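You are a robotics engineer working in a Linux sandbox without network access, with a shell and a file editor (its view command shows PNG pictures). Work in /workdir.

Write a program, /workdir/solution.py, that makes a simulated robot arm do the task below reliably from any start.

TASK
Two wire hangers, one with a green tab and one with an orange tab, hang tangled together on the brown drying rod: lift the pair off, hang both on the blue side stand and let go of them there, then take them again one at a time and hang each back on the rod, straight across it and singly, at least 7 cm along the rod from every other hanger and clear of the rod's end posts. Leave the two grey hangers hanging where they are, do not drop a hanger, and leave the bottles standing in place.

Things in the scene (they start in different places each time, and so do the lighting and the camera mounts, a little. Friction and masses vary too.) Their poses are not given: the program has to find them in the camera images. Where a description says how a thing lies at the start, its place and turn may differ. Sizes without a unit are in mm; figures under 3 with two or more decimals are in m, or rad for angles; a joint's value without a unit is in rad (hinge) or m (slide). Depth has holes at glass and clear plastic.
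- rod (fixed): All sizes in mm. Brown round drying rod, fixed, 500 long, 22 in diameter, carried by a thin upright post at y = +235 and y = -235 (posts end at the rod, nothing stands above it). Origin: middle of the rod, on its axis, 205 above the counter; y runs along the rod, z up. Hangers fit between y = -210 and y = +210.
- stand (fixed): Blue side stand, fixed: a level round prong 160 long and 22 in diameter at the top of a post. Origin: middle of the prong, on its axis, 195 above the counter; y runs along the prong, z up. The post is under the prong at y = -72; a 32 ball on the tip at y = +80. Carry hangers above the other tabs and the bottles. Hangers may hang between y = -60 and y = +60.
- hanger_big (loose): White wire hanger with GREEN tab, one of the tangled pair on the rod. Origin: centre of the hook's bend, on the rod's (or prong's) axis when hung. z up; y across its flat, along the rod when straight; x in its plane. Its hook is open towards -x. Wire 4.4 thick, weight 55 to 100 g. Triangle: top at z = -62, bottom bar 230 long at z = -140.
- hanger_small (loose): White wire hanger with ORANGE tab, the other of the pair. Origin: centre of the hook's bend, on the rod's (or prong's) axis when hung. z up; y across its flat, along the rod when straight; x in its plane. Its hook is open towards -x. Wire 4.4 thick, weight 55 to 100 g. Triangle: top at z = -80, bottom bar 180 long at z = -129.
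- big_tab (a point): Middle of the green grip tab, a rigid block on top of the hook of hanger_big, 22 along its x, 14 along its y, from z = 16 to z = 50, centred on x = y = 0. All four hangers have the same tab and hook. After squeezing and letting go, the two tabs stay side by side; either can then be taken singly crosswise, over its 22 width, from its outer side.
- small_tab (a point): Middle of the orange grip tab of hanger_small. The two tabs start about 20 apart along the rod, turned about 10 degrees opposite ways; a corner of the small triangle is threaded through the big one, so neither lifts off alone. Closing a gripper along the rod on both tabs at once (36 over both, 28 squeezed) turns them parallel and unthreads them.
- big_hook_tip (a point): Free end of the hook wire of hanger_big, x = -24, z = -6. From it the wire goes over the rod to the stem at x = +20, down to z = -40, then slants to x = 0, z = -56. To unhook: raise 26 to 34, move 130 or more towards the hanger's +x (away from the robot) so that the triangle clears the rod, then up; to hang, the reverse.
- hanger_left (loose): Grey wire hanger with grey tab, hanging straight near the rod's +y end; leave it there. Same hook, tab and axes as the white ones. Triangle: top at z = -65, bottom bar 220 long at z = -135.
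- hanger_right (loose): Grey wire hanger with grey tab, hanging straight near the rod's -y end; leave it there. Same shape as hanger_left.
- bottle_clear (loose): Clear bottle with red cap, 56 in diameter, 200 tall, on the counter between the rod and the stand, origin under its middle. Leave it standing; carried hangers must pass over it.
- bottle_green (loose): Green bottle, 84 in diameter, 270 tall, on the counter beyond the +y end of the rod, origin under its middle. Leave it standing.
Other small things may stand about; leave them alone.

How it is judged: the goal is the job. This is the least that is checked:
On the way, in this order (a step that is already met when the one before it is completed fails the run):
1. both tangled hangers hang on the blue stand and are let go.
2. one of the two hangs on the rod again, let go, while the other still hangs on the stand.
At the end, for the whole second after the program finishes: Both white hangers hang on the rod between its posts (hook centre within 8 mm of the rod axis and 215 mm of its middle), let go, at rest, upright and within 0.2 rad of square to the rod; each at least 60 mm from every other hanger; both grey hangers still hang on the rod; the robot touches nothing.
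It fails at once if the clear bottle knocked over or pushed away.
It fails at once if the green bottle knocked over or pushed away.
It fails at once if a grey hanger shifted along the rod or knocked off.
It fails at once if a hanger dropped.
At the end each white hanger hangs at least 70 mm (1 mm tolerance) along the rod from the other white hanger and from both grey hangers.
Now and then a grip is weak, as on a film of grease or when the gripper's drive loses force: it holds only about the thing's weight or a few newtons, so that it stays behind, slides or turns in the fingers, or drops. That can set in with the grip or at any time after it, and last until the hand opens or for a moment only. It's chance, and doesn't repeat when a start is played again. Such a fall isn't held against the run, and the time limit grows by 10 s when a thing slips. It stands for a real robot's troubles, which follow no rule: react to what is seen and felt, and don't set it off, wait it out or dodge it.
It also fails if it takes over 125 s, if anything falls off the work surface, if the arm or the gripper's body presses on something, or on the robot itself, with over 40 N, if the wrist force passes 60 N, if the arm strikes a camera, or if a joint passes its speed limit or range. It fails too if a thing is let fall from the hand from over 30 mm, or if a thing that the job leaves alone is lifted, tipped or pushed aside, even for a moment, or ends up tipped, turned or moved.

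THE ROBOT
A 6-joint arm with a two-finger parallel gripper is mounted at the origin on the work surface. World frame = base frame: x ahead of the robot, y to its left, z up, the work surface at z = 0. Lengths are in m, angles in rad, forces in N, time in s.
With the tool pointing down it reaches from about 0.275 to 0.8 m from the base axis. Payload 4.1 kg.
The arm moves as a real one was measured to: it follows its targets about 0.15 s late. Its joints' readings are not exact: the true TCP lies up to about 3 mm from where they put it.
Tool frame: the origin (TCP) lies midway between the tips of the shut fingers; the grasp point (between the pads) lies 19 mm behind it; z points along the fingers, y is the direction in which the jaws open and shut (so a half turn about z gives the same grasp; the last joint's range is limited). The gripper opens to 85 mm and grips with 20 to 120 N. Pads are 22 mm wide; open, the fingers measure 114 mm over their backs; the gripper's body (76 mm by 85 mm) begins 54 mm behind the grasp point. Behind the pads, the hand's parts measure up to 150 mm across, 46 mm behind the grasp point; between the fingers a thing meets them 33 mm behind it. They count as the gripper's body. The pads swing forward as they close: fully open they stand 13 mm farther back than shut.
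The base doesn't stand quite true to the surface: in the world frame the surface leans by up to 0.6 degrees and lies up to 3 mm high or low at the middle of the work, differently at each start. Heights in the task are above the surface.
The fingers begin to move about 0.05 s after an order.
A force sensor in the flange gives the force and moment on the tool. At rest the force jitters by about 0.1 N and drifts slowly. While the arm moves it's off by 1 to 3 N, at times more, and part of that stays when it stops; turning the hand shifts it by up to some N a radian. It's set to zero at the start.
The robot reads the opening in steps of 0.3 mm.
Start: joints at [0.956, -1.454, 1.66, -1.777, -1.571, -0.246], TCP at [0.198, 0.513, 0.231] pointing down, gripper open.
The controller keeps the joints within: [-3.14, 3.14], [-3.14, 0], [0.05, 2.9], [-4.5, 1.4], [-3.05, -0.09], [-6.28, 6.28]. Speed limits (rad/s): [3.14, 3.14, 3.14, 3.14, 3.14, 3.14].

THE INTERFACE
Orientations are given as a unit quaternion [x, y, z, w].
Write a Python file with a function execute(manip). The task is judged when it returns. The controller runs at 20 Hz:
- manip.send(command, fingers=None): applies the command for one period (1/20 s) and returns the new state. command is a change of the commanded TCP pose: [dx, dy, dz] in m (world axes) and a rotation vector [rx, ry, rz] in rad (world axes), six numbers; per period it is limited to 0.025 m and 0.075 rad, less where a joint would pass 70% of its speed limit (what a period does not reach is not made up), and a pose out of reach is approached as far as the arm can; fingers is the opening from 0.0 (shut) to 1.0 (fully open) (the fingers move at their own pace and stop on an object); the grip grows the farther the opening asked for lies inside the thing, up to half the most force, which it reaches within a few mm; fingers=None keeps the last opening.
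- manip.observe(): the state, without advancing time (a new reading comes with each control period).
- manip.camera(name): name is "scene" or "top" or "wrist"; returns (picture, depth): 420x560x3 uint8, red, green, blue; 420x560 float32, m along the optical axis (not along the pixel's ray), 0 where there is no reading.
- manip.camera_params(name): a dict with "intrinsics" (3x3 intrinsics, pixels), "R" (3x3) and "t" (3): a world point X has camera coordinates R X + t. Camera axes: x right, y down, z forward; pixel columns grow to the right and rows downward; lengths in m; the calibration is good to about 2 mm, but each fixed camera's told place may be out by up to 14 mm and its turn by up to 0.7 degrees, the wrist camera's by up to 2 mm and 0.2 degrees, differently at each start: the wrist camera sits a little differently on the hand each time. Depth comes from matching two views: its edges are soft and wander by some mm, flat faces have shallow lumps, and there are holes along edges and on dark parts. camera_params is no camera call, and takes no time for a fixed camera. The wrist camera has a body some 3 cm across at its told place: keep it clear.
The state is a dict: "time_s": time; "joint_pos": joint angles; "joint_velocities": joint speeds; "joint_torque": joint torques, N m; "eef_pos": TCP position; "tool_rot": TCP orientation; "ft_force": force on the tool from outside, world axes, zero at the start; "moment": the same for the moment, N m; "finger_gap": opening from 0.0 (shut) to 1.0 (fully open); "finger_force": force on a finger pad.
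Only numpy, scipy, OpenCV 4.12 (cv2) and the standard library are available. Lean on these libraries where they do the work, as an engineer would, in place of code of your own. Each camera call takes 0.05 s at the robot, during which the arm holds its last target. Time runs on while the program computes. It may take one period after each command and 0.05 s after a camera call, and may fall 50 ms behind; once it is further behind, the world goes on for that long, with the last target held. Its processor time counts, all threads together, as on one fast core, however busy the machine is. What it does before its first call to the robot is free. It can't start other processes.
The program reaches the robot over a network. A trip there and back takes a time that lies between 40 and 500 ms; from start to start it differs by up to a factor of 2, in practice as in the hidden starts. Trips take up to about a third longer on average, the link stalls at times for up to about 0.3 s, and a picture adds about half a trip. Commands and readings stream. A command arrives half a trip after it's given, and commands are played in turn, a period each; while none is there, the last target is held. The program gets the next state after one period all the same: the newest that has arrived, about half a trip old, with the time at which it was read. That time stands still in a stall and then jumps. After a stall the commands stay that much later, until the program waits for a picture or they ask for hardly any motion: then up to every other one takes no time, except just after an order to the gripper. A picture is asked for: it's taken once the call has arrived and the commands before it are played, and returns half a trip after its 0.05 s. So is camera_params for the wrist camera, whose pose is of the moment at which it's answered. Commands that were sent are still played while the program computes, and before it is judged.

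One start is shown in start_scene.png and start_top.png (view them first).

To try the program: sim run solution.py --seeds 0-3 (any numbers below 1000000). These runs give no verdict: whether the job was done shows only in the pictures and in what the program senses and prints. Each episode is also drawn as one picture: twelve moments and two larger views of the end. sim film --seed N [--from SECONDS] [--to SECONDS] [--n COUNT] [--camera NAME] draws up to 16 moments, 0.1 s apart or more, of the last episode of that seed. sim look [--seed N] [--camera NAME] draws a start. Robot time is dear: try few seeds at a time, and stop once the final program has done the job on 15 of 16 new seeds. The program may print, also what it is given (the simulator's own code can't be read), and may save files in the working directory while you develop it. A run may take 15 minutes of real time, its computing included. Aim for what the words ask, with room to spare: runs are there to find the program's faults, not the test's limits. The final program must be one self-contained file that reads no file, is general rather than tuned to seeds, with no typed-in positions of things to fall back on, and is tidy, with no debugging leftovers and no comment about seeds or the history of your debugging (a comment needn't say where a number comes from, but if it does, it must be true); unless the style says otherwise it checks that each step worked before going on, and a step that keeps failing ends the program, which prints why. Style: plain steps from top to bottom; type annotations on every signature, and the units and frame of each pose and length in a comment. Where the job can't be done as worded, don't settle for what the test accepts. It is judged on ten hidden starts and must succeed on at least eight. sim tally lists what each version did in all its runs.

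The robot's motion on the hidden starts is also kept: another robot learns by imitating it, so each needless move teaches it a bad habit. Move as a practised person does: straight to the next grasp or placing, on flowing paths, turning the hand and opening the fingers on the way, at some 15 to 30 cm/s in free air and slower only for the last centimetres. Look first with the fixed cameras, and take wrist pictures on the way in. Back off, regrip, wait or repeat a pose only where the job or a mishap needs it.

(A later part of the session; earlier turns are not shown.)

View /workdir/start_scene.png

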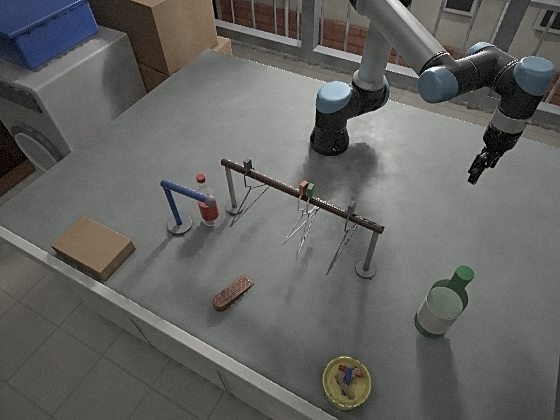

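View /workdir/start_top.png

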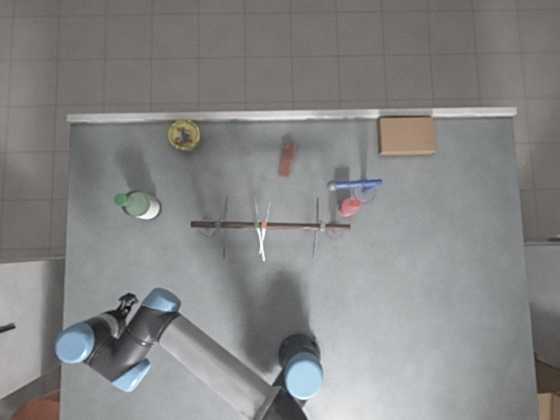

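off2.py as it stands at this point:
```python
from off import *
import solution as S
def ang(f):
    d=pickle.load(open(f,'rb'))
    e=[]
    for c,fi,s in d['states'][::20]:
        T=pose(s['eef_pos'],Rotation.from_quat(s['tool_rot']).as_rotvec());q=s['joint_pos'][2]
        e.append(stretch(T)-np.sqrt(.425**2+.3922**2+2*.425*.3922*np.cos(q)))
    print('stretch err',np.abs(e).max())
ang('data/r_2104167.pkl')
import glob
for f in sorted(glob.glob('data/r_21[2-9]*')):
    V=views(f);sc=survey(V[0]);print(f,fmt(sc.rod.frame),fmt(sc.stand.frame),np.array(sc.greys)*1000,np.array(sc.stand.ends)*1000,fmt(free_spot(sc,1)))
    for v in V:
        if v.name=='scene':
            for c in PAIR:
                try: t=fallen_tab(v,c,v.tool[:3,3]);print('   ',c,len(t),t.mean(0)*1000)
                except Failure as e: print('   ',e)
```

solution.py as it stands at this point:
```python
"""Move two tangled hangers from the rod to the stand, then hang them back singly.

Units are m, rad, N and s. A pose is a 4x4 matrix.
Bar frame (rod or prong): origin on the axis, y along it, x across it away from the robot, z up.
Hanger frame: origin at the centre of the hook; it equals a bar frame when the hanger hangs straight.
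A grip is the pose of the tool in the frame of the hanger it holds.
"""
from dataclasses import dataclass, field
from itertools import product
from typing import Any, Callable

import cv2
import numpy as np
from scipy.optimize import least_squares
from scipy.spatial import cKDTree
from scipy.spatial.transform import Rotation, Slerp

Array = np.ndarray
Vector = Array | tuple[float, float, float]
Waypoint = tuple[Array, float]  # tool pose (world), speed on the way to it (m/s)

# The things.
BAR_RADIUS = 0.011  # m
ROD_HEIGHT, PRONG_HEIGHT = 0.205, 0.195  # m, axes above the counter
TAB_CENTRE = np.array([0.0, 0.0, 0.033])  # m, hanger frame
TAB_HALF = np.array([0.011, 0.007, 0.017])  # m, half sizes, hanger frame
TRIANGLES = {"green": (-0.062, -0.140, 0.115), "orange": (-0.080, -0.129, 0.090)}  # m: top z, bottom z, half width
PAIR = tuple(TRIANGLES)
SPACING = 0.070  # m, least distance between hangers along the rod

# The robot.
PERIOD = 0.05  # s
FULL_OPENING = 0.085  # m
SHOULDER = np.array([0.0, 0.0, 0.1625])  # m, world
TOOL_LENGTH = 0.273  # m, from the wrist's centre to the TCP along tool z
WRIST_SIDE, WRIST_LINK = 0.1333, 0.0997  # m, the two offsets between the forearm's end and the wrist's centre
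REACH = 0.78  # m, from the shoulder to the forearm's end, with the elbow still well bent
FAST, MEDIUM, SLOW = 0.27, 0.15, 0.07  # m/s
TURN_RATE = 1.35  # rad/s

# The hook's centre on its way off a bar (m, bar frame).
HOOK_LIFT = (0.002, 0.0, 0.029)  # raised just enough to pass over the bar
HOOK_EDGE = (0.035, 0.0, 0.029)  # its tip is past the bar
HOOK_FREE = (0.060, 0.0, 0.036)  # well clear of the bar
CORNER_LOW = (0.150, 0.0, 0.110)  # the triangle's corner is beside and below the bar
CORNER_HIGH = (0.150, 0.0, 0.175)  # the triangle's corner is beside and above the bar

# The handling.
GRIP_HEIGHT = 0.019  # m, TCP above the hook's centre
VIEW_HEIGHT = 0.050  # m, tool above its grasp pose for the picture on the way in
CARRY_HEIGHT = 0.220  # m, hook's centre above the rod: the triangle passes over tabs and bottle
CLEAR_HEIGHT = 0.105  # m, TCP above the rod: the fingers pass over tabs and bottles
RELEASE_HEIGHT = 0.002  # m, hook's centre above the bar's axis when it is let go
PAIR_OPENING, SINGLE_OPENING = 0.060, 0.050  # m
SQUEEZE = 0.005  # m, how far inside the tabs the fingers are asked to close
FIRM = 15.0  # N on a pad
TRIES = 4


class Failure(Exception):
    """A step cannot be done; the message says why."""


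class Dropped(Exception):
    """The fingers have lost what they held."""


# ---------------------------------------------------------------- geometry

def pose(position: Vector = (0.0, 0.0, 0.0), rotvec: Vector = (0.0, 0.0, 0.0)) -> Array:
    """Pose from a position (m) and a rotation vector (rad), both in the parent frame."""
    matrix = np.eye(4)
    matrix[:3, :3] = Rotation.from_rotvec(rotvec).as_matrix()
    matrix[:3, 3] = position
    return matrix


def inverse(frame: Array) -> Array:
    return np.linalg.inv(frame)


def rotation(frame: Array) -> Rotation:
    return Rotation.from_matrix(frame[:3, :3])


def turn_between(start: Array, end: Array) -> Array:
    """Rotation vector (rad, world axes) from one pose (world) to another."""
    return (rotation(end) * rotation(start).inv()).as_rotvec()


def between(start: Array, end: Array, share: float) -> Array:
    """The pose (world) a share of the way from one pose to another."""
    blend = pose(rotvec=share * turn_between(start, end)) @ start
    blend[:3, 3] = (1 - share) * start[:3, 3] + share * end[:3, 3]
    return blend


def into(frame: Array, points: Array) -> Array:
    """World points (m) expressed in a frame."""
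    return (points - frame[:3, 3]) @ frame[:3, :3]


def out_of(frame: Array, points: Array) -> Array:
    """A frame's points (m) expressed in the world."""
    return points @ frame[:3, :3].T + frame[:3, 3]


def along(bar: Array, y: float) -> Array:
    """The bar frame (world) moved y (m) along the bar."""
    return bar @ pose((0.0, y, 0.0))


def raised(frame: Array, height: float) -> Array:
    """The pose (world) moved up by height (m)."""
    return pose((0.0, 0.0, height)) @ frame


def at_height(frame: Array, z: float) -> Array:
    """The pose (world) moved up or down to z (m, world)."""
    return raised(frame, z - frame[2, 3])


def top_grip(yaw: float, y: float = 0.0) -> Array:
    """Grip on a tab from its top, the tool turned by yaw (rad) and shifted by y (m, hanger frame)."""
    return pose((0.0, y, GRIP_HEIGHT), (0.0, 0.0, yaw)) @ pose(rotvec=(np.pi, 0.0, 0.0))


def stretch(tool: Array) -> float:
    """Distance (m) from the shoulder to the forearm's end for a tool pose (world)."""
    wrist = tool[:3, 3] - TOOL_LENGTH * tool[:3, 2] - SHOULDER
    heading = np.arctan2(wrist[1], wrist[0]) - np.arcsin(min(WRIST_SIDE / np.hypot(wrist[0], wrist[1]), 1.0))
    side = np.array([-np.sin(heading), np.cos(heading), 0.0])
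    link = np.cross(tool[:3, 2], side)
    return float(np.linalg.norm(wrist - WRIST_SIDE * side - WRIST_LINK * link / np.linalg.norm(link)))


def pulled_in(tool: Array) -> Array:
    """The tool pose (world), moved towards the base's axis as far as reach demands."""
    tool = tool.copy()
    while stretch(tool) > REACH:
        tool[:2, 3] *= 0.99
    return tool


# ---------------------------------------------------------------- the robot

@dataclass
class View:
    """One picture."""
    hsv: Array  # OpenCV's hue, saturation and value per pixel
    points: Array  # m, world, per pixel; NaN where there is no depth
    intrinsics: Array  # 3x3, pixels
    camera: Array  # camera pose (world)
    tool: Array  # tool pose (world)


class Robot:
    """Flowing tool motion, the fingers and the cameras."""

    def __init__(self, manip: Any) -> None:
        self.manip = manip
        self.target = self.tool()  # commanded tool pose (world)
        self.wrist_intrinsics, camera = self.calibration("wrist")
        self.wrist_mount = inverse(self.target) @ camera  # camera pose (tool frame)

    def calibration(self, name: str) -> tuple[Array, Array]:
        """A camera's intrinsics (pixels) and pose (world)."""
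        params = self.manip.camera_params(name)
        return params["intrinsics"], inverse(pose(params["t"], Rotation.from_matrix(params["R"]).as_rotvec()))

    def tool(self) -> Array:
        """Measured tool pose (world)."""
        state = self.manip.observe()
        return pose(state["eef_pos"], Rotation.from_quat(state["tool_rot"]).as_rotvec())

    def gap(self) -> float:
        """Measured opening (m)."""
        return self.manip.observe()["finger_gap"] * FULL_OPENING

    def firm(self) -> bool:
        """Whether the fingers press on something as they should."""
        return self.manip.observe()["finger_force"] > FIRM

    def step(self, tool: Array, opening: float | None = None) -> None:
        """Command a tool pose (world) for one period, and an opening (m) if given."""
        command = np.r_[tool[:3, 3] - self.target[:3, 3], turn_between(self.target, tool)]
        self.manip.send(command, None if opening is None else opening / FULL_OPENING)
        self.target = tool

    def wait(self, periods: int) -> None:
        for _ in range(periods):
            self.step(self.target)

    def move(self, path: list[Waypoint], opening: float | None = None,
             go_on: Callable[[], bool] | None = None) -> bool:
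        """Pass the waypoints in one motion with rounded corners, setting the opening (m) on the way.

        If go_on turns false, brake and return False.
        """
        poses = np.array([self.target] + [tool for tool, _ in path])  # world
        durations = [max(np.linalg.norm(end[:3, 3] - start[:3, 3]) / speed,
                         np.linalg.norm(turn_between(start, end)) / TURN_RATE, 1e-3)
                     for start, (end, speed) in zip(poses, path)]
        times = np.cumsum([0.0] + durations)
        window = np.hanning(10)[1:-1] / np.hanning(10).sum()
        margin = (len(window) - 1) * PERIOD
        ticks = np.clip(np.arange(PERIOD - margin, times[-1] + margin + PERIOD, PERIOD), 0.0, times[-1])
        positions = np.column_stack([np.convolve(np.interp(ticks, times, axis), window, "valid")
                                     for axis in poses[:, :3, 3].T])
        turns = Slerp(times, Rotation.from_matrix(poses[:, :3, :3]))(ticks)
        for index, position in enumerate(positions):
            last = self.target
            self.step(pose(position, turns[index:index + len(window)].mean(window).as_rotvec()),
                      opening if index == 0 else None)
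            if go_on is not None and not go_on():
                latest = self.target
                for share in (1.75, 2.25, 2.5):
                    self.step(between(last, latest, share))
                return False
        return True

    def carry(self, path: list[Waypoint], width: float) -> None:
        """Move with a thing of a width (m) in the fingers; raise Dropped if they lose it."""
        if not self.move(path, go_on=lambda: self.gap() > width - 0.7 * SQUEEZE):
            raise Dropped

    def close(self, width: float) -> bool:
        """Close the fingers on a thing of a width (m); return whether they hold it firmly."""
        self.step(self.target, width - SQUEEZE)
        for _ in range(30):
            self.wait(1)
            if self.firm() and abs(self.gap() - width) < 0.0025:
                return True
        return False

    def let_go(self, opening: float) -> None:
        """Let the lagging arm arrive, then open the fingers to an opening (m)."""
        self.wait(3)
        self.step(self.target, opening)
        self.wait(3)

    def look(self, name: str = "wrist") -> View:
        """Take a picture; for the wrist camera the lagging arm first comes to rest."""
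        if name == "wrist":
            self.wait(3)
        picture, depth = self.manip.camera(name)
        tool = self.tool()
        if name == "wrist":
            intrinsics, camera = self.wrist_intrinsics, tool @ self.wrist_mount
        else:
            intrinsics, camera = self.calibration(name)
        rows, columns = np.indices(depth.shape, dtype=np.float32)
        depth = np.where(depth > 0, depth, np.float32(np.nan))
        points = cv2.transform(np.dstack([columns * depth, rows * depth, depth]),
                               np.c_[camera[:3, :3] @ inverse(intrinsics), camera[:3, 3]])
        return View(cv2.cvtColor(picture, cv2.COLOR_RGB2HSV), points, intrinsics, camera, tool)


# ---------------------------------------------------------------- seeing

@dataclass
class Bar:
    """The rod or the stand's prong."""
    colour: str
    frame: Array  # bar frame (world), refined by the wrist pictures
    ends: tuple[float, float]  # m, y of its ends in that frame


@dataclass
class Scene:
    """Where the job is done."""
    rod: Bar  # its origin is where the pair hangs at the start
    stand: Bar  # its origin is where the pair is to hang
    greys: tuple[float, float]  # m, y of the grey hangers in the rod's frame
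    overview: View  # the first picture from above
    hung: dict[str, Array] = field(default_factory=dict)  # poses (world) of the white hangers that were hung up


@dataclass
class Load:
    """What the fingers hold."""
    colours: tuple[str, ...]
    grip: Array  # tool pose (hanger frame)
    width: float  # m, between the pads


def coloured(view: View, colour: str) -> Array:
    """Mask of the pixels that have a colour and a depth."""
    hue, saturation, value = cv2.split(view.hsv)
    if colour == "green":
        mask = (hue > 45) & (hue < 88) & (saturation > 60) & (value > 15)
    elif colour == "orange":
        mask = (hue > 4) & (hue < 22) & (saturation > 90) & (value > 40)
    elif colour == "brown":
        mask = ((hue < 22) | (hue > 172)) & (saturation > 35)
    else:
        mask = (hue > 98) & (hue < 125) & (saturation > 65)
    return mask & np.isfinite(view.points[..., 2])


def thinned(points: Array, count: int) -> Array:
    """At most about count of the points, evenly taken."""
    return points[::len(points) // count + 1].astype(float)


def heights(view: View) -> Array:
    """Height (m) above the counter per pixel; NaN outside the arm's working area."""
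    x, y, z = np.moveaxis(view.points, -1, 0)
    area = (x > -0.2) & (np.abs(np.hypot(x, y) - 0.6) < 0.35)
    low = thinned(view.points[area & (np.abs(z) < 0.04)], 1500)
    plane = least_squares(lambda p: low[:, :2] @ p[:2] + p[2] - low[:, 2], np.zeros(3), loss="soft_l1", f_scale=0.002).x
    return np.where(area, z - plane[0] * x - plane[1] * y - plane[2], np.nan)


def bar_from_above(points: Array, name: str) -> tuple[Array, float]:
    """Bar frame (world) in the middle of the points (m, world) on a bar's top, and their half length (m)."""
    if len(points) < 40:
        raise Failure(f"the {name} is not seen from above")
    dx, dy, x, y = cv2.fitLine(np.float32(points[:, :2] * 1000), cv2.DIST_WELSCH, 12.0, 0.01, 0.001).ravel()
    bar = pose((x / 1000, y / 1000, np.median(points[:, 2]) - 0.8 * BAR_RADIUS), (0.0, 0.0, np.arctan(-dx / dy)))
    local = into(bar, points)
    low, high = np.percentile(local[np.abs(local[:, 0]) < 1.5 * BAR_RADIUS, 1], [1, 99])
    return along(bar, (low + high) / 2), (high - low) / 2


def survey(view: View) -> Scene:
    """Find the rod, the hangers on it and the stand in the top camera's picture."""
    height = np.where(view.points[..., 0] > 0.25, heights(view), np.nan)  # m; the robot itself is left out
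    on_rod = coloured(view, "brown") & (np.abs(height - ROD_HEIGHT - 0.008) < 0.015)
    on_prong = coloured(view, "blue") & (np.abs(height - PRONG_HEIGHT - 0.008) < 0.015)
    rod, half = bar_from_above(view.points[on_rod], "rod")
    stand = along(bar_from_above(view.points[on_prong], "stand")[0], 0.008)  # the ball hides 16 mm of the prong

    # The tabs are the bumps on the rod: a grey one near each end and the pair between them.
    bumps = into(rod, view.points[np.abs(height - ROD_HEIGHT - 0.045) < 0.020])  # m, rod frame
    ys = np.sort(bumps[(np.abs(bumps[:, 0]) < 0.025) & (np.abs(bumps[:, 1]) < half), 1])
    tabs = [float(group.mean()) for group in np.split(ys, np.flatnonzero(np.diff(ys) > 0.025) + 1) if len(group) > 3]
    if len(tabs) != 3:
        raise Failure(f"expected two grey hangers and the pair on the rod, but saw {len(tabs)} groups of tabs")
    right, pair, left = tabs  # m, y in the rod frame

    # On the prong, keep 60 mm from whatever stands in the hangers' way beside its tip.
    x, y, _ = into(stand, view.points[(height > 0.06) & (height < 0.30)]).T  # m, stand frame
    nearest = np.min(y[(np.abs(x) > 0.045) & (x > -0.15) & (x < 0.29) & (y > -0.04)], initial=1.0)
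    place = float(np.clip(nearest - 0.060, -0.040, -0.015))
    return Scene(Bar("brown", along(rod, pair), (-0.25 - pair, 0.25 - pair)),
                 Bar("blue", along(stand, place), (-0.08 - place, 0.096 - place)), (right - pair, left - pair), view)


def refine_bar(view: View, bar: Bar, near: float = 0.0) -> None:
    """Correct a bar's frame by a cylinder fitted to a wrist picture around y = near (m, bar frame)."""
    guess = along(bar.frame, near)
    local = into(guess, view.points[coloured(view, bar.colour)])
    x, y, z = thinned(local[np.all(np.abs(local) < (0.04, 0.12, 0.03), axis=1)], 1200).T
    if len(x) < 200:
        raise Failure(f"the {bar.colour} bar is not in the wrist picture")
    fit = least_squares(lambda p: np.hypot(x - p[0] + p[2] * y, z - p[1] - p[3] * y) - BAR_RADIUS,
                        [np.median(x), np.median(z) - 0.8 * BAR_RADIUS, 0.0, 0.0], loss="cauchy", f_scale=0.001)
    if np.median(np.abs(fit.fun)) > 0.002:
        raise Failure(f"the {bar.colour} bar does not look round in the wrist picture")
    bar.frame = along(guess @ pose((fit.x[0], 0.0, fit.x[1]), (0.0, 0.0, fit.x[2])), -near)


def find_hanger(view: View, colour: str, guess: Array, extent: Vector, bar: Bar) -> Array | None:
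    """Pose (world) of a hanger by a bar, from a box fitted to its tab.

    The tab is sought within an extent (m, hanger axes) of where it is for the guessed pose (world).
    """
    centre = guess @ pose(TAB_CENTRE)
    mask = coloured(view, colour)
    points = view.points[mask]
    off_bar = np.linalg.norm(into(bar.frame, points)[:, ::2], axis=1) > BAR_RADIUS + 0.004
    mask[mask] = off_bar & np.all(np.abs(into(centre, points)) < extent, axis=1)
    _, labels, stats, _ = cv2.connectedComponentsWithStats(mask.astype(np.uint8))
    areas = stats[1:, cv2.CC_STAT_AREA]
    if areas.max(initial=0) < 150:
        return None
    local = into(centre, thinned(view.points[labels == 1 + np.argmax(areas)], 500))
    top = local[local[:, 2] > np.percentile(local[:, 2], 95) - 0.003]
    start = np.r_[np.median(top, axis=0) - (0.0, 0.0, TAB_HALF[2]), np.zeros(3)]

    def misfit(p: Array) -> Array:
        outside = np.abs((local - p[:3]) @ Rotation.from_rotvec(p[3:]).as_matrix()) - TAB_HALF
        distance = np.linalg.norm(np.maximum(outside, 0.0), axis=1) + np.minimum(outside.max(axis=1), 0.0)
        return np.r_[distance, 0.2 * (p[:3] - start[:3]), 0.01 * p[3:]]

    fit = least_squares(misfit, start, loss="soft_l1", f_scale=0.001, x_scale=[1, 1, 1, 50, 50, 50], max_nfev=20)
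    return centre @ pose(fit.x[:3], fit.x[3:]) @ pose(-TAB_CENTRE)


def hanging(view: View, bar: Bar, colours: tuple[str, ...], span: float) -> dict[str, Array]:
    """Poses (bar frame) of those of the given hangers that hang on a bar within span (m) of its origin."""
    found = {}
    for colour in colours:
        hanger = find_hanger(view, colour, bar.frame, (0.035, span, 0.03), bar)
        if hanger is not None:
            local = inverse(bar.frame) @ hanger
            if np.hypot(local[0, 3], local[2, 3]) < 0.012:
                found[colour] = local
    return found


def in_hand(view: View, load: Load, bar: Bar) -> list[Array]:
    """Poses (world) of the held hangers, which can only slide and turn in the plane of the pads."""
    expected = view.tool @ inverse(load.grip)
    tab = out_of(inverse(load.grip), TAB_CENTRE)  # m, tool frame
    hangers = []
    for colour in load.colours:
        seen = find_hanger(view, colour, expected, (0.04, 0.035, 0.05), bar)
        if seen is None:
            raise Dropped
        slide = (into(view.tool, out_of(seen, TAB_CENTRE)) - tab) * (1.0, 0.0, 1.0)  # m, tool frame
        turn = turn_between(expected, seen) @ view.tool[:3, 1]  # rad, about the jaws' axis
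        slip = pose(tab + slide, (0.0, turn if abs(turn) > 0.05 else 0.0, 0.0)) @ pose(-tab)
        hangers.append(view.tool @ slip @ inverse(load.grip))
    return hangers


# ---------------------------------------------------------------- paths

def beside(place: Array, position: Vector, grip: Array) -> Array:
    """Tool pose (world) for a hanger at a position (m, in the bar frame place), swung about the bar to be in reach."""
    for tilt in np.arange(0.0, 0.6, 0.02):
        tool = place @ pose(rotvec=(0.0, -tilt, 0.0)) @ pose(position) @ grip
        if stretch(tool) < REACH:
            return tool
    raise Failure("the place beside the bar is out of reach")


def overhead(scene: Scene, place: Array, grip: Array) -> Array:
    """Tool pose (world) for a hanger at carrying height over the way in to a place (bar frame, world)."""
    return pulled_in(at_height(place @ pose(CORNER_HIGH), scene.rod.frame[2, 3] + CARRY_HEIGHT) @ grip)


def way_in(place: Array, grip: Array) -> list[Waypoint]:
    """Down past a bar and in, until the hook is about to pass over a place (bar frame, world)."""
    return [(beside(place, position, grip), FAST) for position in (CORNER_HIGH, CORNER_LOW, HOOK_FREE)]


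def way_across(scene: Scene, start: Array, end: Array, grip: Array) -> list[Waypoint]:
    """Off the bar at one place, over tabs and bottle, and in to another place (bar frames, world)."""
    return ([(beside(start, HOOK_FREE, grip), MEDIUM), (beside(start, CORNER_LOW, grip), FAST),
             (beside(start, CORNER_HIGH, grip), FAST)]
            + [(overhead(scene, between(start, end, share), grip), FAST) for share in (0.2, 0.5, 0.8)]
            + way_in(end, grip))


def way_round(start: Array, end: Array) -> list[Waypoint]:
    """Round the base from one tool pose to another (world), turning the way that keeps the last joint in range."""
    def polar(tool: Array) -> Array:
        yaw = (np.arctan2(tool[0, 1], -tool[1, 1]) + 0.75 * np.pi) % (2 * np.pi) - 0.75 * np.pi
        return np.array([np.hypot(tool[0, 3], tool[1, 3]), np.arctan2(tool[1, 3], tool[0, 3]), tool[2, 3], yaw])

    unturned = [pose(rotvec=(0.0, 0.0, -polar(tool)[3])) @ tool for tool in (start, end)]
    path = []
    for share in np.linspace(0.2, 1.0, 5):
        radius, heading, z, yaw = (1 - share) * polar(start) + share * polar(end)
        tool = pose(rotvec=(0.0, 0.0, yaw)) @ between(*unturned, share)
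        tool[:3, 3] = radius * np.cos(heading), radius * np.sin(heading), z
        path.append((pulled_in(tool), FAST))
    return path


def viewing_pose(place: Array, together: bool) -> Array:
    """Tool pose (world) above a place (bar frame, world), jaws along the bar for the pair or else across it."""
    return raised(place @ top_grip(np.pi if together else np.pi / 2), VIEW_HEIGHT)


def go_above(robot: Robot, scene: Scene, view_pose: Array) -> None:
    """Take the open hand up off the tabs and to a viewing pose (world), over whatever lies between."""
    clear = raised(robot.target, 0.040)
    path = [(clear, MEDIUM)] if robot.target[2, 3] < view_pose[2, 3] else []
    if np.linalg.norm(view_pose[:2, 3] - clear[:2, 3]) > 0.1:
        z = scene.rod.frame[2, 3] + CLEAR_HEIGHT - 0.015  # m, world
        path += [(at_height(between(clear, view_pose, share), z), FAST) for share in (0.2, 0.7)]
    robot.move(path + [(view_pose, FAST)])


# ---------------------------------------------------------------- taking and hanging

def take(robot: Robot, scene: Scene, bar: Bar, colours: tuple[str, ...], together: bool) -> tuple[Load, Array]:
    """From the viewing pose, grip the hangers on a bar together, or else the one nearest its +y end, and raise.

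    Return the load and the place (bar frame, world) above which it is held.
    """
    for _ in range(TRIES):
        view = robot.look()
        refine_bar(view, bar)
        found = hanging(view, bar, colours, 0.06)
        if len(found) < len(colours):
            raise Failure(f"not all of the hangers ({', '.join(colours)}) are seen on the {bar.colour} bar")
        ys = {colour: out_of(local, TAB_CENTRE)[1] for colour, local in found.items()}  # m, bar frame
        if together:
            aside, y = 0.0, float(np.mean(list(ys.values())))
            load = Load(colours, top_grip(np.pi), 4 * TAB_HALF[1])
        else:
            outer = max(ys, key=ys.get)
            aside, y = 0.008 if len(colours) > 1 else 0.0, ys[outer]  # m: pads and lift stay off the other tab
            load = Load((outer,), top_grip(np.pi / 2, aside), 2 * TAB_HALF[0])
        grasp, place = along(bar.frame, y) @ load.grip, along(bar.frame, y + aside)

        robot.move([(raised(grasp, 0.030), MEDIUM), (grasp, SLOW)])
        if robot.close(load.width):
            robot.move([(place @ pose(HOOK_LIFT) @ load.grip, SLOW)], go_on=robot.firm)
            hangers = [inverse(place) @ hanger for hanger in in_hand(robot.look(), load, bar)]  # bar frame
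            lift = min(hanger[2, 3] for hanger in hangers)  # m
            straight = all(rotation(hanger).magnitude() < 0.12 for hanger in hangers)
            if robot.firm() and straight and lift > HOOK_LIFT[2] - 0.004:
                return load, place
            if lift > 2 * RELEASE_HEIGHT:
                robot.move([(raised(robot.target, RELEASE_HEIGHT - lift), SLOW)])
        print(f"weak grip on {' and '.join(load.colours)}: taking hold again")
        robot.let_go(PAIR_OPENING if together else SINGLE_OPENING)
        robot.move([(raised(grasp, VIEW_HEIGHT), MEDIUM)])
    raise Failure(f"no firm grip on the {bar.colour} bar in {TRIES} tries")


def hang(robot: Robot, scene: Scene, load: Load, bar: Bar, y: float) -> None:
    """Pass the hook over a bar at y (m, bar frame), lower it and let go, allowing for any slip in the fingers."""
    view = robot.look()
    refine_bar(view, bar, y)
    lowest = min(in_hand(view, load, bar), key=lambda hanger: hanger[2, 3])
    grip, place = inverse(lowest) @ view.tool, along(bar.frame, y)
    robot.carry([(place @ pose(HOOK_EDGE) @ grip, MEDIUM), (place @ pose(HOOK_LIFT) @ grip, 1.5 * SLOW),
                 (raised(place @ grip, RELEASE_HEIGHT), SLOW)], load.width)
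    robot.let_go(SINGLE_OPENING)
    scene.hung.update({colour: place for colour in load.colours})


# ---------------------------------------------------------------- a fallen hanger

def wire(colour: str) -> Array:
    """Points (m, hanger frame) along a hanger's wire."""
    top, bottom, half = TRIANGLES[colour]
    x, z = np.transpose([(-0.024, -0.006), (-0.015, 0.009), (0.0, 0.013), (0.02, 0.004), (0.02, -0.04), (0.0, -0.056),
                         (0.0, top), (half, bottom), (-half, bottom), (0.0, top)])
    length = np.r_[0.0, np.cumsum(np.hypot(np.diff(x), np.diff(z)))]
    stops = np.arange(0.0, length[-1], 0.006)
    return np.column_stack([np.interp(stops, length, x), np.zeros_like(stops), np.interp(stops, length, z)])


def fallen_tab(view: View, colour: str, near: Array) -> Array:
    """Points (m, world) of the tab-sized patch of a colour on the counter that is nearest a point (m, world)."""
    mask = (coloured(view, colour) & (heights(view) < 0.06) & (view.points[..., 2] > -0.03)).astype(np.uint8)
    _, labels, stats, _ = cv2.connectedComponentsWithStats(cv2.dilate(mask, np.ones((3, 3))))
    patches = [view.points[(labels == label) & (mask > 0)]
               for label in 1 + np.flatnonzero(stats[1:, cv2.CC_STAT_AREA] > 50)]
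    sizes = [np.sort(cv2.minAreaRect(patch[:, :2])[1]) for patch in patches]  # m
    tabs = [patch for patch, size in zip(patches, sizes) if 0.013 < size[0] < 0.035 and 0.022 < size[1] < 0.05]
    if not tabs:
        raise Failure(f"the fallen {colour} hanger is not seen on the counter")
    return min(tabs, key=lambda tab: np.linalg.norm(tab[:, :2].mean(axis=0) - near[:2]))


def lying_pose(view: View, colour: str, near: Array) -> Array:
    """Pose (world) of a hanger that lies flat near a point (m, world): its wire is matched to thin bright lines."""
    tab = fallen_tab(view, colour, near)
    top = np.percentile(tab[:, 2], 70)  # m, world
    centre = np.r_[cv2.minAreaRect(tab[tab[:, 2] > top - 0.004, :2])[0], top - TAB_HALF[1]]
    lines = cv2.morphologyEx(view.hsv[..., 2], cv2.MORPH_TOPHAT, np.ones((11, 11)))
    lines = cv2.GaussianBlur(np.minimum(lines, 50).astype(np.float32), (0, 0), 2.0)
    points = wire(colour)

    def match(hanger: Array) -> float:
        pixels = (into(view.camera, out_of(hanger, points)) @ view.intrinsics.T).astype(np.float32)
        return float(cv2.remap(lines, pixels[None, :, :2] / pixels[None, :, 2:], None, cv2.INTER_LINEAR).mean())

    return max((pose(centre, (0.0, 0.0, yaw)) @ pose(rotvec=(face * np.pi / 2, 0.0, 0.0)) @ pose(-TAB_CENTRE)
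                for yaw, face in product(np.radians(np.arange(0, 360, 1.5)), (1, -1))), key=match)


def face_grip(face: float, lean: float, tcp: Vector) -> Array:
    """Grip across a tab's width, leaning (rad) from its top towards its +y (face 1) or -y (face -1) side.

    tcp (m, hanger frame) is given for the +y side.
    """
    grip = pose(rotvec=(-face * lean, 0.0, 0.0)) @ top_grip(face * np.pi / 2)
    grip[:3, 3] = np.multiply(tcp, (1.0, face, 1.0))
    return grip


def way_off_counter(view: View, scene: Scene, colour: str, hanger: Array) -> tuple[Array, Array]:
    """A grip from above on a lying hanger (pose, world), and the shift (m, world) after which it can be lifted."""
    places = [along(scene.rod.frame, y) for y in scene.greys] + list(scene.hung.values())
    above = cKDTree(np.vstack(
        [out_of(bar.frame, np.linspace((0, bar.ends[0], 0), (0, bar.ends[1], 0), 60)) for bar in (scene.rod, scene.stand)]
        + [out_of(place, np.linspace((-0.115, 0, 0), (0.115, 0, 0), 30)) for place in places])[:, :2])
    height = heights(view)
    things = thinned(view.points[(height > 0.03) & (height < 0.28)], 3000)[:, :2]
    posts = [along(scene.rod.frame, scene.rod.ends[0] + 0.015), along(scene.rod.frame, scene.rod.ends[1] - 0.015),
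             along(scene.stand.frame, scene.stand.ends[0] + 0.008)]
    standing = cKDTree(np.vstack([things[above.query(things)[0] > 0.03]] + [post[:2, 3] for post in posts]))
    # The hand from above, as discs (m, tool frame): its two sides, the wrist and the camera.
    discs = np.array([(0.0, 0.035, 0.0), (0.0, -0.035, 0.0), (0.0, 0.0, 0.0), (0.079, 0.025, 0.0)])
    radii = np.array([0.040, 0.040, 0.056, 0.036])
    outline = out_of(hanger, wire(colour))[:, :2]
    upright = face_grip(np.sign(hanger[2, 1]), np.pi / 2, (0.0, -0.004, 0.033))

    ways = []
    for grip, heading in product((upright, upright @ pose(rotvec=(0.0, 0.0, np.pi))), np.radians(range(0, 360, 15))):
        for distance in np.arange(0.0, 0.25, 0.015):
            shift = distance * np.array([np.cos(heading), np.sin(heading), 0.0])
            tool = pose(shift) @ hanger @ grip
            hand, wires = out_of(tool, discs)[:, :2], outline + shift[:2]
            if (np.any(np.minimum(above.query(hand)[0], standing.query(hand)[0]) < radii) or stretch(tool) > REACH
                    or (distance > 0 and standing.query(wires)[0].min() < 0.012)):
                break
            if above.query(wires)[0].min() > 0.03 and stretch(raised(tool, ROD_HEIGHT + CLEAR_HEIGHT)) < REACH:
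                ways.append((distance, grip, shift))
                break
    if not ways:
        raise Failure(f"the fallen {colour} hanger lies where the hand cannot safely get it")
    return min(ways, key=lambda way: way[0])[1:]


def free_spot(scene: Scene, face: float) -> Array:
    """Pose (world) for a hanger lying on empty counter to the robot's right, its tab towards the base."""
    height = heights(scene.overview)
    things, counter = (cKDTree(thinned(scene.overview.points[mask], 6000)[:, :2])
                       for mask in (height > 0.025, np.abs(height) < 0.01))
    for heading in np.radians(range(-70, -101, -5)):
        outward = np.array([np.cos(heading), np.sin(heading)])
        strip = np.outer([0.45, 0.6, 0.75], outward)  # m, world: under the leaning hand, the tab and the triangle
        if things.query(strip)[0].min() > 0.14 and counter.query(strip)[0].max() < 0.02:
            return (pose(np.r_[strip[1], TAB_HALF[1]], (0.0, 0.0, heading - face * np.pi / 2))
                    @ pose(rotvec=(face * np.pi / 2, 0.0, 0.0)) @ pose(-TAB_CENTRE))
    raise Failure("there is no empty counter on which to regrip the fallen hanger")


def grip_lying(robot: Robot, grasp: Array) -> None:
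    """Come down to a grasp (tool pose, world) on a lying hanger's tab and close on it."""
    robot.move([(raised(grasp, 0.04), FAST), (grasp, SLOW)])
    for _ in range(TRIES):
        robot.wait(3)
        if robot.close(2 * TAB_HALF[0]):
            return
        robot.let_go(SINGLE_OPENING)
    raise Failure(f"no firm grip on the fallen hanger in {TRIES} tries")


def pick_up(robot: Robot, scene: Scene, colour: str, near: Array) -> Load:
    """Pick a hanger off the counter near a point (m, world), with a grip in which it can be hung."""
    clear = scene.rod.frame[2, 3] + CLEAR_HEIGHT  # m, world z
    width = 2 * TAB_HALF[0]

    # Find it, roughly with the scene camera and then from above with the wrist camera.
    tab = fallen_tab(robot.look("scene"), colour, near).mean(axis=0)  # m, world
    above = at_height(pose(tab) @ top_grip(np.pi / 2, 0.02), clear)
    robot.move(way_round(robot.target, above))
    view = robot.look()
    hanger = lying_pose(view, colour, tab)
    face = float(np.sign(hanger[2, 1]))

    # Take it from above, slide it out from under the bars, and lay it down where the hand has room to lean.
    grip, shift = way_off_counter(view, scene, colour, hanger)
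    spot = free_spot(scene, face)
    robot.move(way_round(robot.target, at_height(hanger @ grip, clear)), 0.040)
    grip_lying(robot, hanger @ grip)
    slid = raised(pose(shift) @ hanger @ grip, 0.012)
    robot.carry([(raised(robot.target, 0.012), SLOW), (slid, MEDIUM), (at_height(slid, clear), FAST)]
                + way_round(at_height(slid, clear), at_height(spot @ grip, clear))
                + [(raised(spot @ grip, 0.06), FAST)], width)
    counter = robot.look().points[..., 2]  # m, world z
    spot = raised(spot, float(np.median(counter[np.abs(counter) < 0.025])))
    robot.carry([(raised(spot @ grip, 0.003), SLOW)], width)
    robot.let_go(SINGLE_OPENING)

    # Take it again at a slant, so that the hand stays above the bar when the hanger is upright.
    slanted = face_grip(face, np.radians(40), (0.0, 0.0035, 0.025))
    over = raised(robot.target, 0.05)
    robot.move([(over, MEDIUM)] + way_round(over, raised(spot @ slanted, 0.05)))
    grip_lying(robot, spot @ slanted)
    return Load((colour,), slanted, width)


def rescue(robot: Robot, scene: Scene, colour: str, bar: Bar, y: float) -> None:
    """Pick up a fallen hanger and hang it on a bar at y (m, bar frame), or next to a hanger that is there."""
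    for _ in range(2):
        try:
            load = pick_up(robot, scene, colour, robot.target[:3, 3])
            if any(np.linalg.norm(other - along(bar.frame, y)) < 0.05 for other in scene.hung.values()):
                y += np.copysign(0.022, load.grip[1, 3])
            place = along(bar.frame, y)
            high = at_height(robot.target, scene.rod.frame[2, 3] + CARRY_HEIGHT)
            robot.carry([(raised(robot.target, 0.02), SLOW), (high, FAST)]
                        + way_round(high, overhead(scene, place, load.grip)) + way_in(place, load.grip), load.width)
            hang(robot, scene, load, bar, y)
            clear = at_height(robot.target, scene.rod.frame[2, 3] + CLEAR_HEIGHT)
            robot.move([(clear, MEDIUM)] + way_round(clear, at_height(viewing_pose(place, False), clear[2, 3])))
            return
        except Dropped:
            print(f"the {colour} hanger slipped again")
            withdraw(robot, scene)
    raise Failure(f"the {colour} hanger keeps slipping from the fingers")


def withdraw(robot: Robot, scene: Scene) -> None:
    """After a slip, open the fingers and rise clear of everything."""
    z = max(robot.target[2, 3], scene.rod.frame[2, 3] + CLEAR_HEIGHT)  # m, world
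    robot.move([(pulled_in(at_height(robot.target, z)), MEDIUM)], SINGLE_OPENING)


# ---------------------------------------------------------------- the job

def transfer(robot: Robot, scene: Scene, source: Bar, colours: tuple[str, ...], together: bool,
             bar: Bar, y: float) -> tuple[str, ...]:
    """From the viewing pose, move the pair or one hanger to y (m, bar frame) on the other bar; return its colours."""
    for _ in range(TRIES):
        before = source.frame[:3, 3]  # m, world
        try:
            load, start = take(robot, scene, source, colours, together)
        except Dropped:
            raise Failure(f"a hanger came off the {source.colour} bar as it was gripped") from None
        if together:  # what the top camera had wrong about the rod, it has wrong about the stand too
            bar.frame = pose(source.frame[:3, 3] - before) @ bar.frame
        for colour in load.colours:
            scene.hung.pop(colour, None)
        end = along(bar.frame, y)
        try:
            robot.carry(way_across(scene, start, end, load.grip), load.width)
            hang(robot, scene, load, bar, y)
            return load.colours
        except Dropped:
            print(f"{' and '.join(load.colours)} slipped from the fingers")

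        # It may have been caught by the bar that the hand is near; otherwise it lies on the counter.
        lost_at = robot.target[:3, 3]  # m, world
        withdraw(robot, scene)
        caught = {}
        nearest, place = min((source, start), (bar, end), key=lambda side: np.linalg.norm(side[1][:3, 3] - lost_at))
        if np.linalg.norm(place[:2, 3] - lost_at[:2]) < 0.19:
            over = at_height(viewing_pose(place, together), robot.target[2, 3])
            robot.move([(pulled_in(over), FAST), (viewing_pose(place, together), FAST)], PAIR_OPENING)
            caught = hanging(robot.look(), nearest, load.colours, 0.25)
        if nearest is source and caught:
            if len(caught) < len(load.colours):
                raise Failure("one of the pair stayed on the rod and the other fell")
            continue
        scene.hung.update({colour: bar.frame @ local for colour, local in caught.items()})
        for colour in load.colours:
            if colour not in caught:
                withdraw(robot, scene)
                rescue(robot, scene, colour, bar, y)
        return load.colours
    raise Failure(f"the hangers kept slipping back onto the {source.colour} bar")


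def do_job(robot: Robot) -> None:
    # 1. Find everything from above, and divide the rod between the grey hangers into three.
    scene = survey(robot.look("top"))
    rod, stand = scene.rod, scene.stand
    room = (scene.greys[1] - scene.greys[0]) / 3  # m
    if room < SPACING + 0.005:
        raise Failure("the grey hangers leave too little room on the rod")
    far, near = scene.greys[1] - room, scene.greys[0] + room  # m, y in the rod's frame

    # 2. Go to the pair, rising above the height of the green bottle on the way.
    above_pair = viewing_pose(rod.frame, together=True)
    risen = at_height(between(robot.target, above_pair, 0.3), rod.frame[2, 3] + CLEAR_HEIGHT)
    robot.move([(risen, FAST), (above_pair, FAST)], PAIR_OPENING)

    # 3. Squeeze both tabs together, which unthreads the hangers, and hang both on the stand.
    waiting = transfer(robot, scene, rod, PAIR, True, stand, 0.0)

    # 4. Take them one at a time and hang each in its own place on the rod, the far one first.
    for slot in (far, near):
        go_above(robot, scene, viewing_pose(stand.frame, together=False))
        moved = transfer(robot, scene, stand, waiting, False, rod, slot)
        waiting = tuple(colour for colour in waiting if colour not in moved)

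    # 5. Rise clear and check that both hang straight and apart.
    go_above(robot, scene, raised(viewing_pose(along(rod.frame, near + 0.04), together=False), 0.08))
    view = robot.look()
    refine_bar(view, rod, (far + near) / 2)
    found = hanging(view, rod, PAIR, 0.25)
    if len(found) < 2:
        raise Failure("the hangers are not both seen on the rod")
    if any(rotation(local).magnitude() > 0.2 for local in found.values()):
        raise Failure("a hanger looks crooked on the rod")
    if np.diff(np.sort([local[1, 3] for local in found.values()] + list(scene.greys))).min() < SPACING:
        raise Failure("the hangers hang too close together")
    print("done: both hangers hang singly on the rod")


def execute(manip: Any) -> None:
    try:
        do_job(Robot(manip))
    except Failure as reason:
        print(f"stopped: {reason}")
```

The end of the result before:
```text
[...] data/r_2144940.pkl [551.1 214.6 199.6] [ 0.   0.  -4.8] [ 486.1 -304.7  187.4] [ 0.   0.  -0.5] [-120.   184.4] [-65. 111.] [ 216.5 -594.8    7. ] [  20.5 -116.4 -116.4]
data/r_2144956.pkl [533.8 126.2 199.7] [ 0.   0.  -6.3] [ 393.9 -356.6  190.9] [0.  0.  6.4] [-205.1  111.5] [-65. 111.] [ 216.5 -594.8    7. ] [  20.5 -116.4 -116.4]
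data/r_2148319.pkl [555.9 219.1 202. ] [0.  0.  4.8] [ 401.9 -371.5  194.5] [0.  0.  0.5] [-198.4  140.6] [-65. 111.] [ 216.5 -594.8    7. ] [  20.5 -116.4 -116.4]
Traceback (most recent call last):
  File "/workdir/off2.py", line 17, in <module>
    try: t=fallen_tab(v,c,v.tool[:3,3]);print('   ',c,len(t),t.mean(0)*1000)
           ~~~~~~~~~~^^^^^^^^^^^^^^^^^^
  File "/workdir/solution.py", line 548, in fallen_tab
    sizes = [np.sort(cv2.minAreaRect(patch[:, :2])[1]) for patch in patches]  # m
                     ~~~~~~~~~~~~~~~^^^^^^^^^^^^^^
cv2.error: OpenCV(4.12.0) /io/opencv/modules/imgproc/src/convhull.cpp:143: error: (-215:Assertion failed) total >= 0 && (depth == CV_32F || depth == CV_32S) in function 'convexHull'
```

```bash
cd /workdir; python3 - <<'E'
s=open('solution.py').read()
def rep(a,b):
    global s
    assert s.count(a)==1,a
    s=s.replace(a,b)
rep("cv2.minAreaRect(patch[:, :2])","cv2.minAreaRect(np.float32(patch[:, :2]))")
rep("cv2.minAreaRect(tab[tab[:, 2] > top - 0.004, :2])","cv2.minAreaRect(np.float32(tab[tab[:, 2] > top - 0.004, :2]))")
rep("(height > 0.06) & (height < 0.30)","(height > 0.17) & (height < 0.30)")
rep("nearest - 0.060, -0.040, -0.015","nearest - 0.060, -0.032, -0.010")
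rep("keep 60 mm from whatever stands in the hangers' way beside its tip","keep away from the bottle's cap or the rod's end where they stand beside its tip")
open('solution.py','w').write(s)
s=open('off2.py').read()
s=s.replace("fmt(free_spot(sc,1)))","fmt(free_spot(sc,1))[:22]);v=V[0];h=heights(v);m=coloured(v,'brown')&(h>.19)&(h<.21)&(v.hsv[...,2]>120)&((v.hsv[...,0]<3)|(v.hsv[...,0]>170));print('   cap',np.median(into(sc.stand.frame,v.points[m]),0)*1000,'rod end',into(sc.stand.frame,along(sc.rod.frame,sc.rod.ends[0])[:3,3])*1000,v.points.dtype)")
open('off2.py','w').write(s)
E
OMP_NUM_THREADS=1 python3 off2.py
```

```text
stretch err 0.00032115949355882023
data/r_2129037.pkl [449.7  84.3 193.2] [0.  0.  6.2] [ 530.7 -253.8  177.6] [ 0.   0.  -2.4] [-155.6  201.1] [-70. 106.] [ 216.5 -594.8    7. ]
   cap [-119.1  -44.4    5.7] rod end [-58.5  92.9  15.6] float32
data/r_2129324.pkl [474.9  75.2 198.3] [ 0.   0.  -6.3] [ 514.7 -365.5  187.1] [ 0.  0. -4.] [-155.7  166. ] [-70. 106.] [ 216.5 -594.8    7. ]
   cap [ 64.  189.4   2.3] rod end [-80.  197.9  11.2] float32
data/r_2129987.pkl [553.9 145.2 215.5] [ 0.   0.  -5.6] [ 515.7 -335.3  200.7] [0.  0.  3.8] [-169.   129.9] [-70. 106.] [ 216.5 -594.8    7. ]
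   cap [134.2 167.4   7.7] rod end [ 25.6 208.8  14.9] float32
data/r_2129992.pkl [497.   51.1 206.2] [0.  0.  1.1] [ 446.  -260.4  195.6] [0.  0.  9.1] [-160.   188.9] [-59. 117.] [ 216.5 -594.8    7. ]
   cap [-93.2 117.2   8.1] rod end [65.7 57.8 10.5] float32
data/r_2141244.pkl [550.1  91.8 200.6] [ 0.   0.  -3.4] [ 528.9 -283.6  186.1] [0.  0.  8.8] [-140.1  156.7] [-70. 106.] [ 216.5 -594.8    7. ]
   cap [-86.6 135.6   4.6] rod end [ 28.2 135.7  14.5] float32
data/r_2141425.pkl [473.5 289.  202. ] [ 0.   0.  -3.2] [ 506.1 -410.8  188. ] [0.  0.  0.1] [-201.8  133.6] [-70. 106.] [ 216.5 -594.8    7. ]
   cap [111.2 278.8  10.1] rod end [-47.8 414.8  14. ] float32
data/r_2141801.pkl [576.4  70.8 208.4] [0.  0.  3.5] [ 442.7 -276.2  198.4] [ 0.   0.  -2.2] [-174.1  176. ] [-60.4 115.6] [ 216.5 -594.8    7. ]
   cap [73.  77.7  6.8] rod end [144.1 112.3  10. ] float32
data/r_2141904.pkl [559.1 116.8 208.9] [ 0.   0.  -1.5] [ 526.8 -397.2  203.3] [0.  0.  5.4] [-179.8  157.7] [-70. 106.] [ 216.5 -594.8    7. ]
   cap [  4.4 126.3   1.9] rod end [ 49.6 250.7   5.6] float32
data/r_2144652.pkl [563.7  87.1 201.9] [0.  0.  3.3] [ 507.9 -338.   193.7] [0. 0. 5.] [-194.6  107.5] [-62.4 113.6] [ 216.5 -594.8    7. ]
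   cap [63.4 79.9  4.1] rod end [ 84.2 124.6   8.2] float32
data/r_2144713.pkl [459.1 135.5 203.5] [ 0.   0.  -5.1] [ 538.4 -334.4  183. ] [0.  0.  9.6] [-142.5  217.6] [-70. 106.] [ 216.5 -594.8    7. ]
   cap [-78.6 228.8   9.2] rod end [-62.2 238.8  20.5] float32
data/r_2144940.pkl [551.1 214.6 199.6] [ 0.   0.  -4.8] [ 486.2 -299.7  187.4] [ 0.   0.  -0.5] [-120.   184.4] [-70. 106.] [ 216.5 -594.8    7. ]
   cap [ 47.  170.7   6. ] rod end [ 38.8 227.2  12.2] float32
data/r_2144956.pkl [533.8 126.2 199.7] [ 0.   0.  -6.3] [ 393.4 -351.6  190.9] [0.  0.  6.4] [-205.1  111.5] [-70. 106.] [ 216.5 -594.8    7. ]
   cap [206.7 112.7   5.2] rod end [128.6 173.    8.8] float32
data/r_2148319.pkl [555.9 219.1 202. ] [0.  0.  4.8] [ 401.8 -366.5  194.5] [0.  0.  0.5] [-198.4  140.6] [-70. 106.] [ 216.5 -594.8    7. ]
   cap [ 78.7 199.    4.4] rod end [178.8 325.3   7.4] float32
Traceback (most recent call last):
  File "/workdir/off2.py", line 17, in <module>
    try: t=fallen_tab(v,c,v.tool[:3,3]);print('   ',c,len(t),t.mean(0)*1000)
           ~~~~~~~~~~^^^^^^^^^^^^^^^^^^
  File "/workdir/solution.py", line 548, in fallen_tab
    sizes = [np.sort(cv2.minAreaRect(np.float32(patch[:, :2]))[1]) for patch in patches]  # m
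                     ~~~~~~~~~~~~~~~^^^^^^^^^^^^^^^^^^^^^^^^^^
cv2.error: OpenCV(4.12.0) /io/opencv/modules/imgproc/src/convhull.cpp:143: error: (-215:Assertion failed) total >= 0 && (depth == CV_32F || depth == CV_32S) in function 'convexHull'
```

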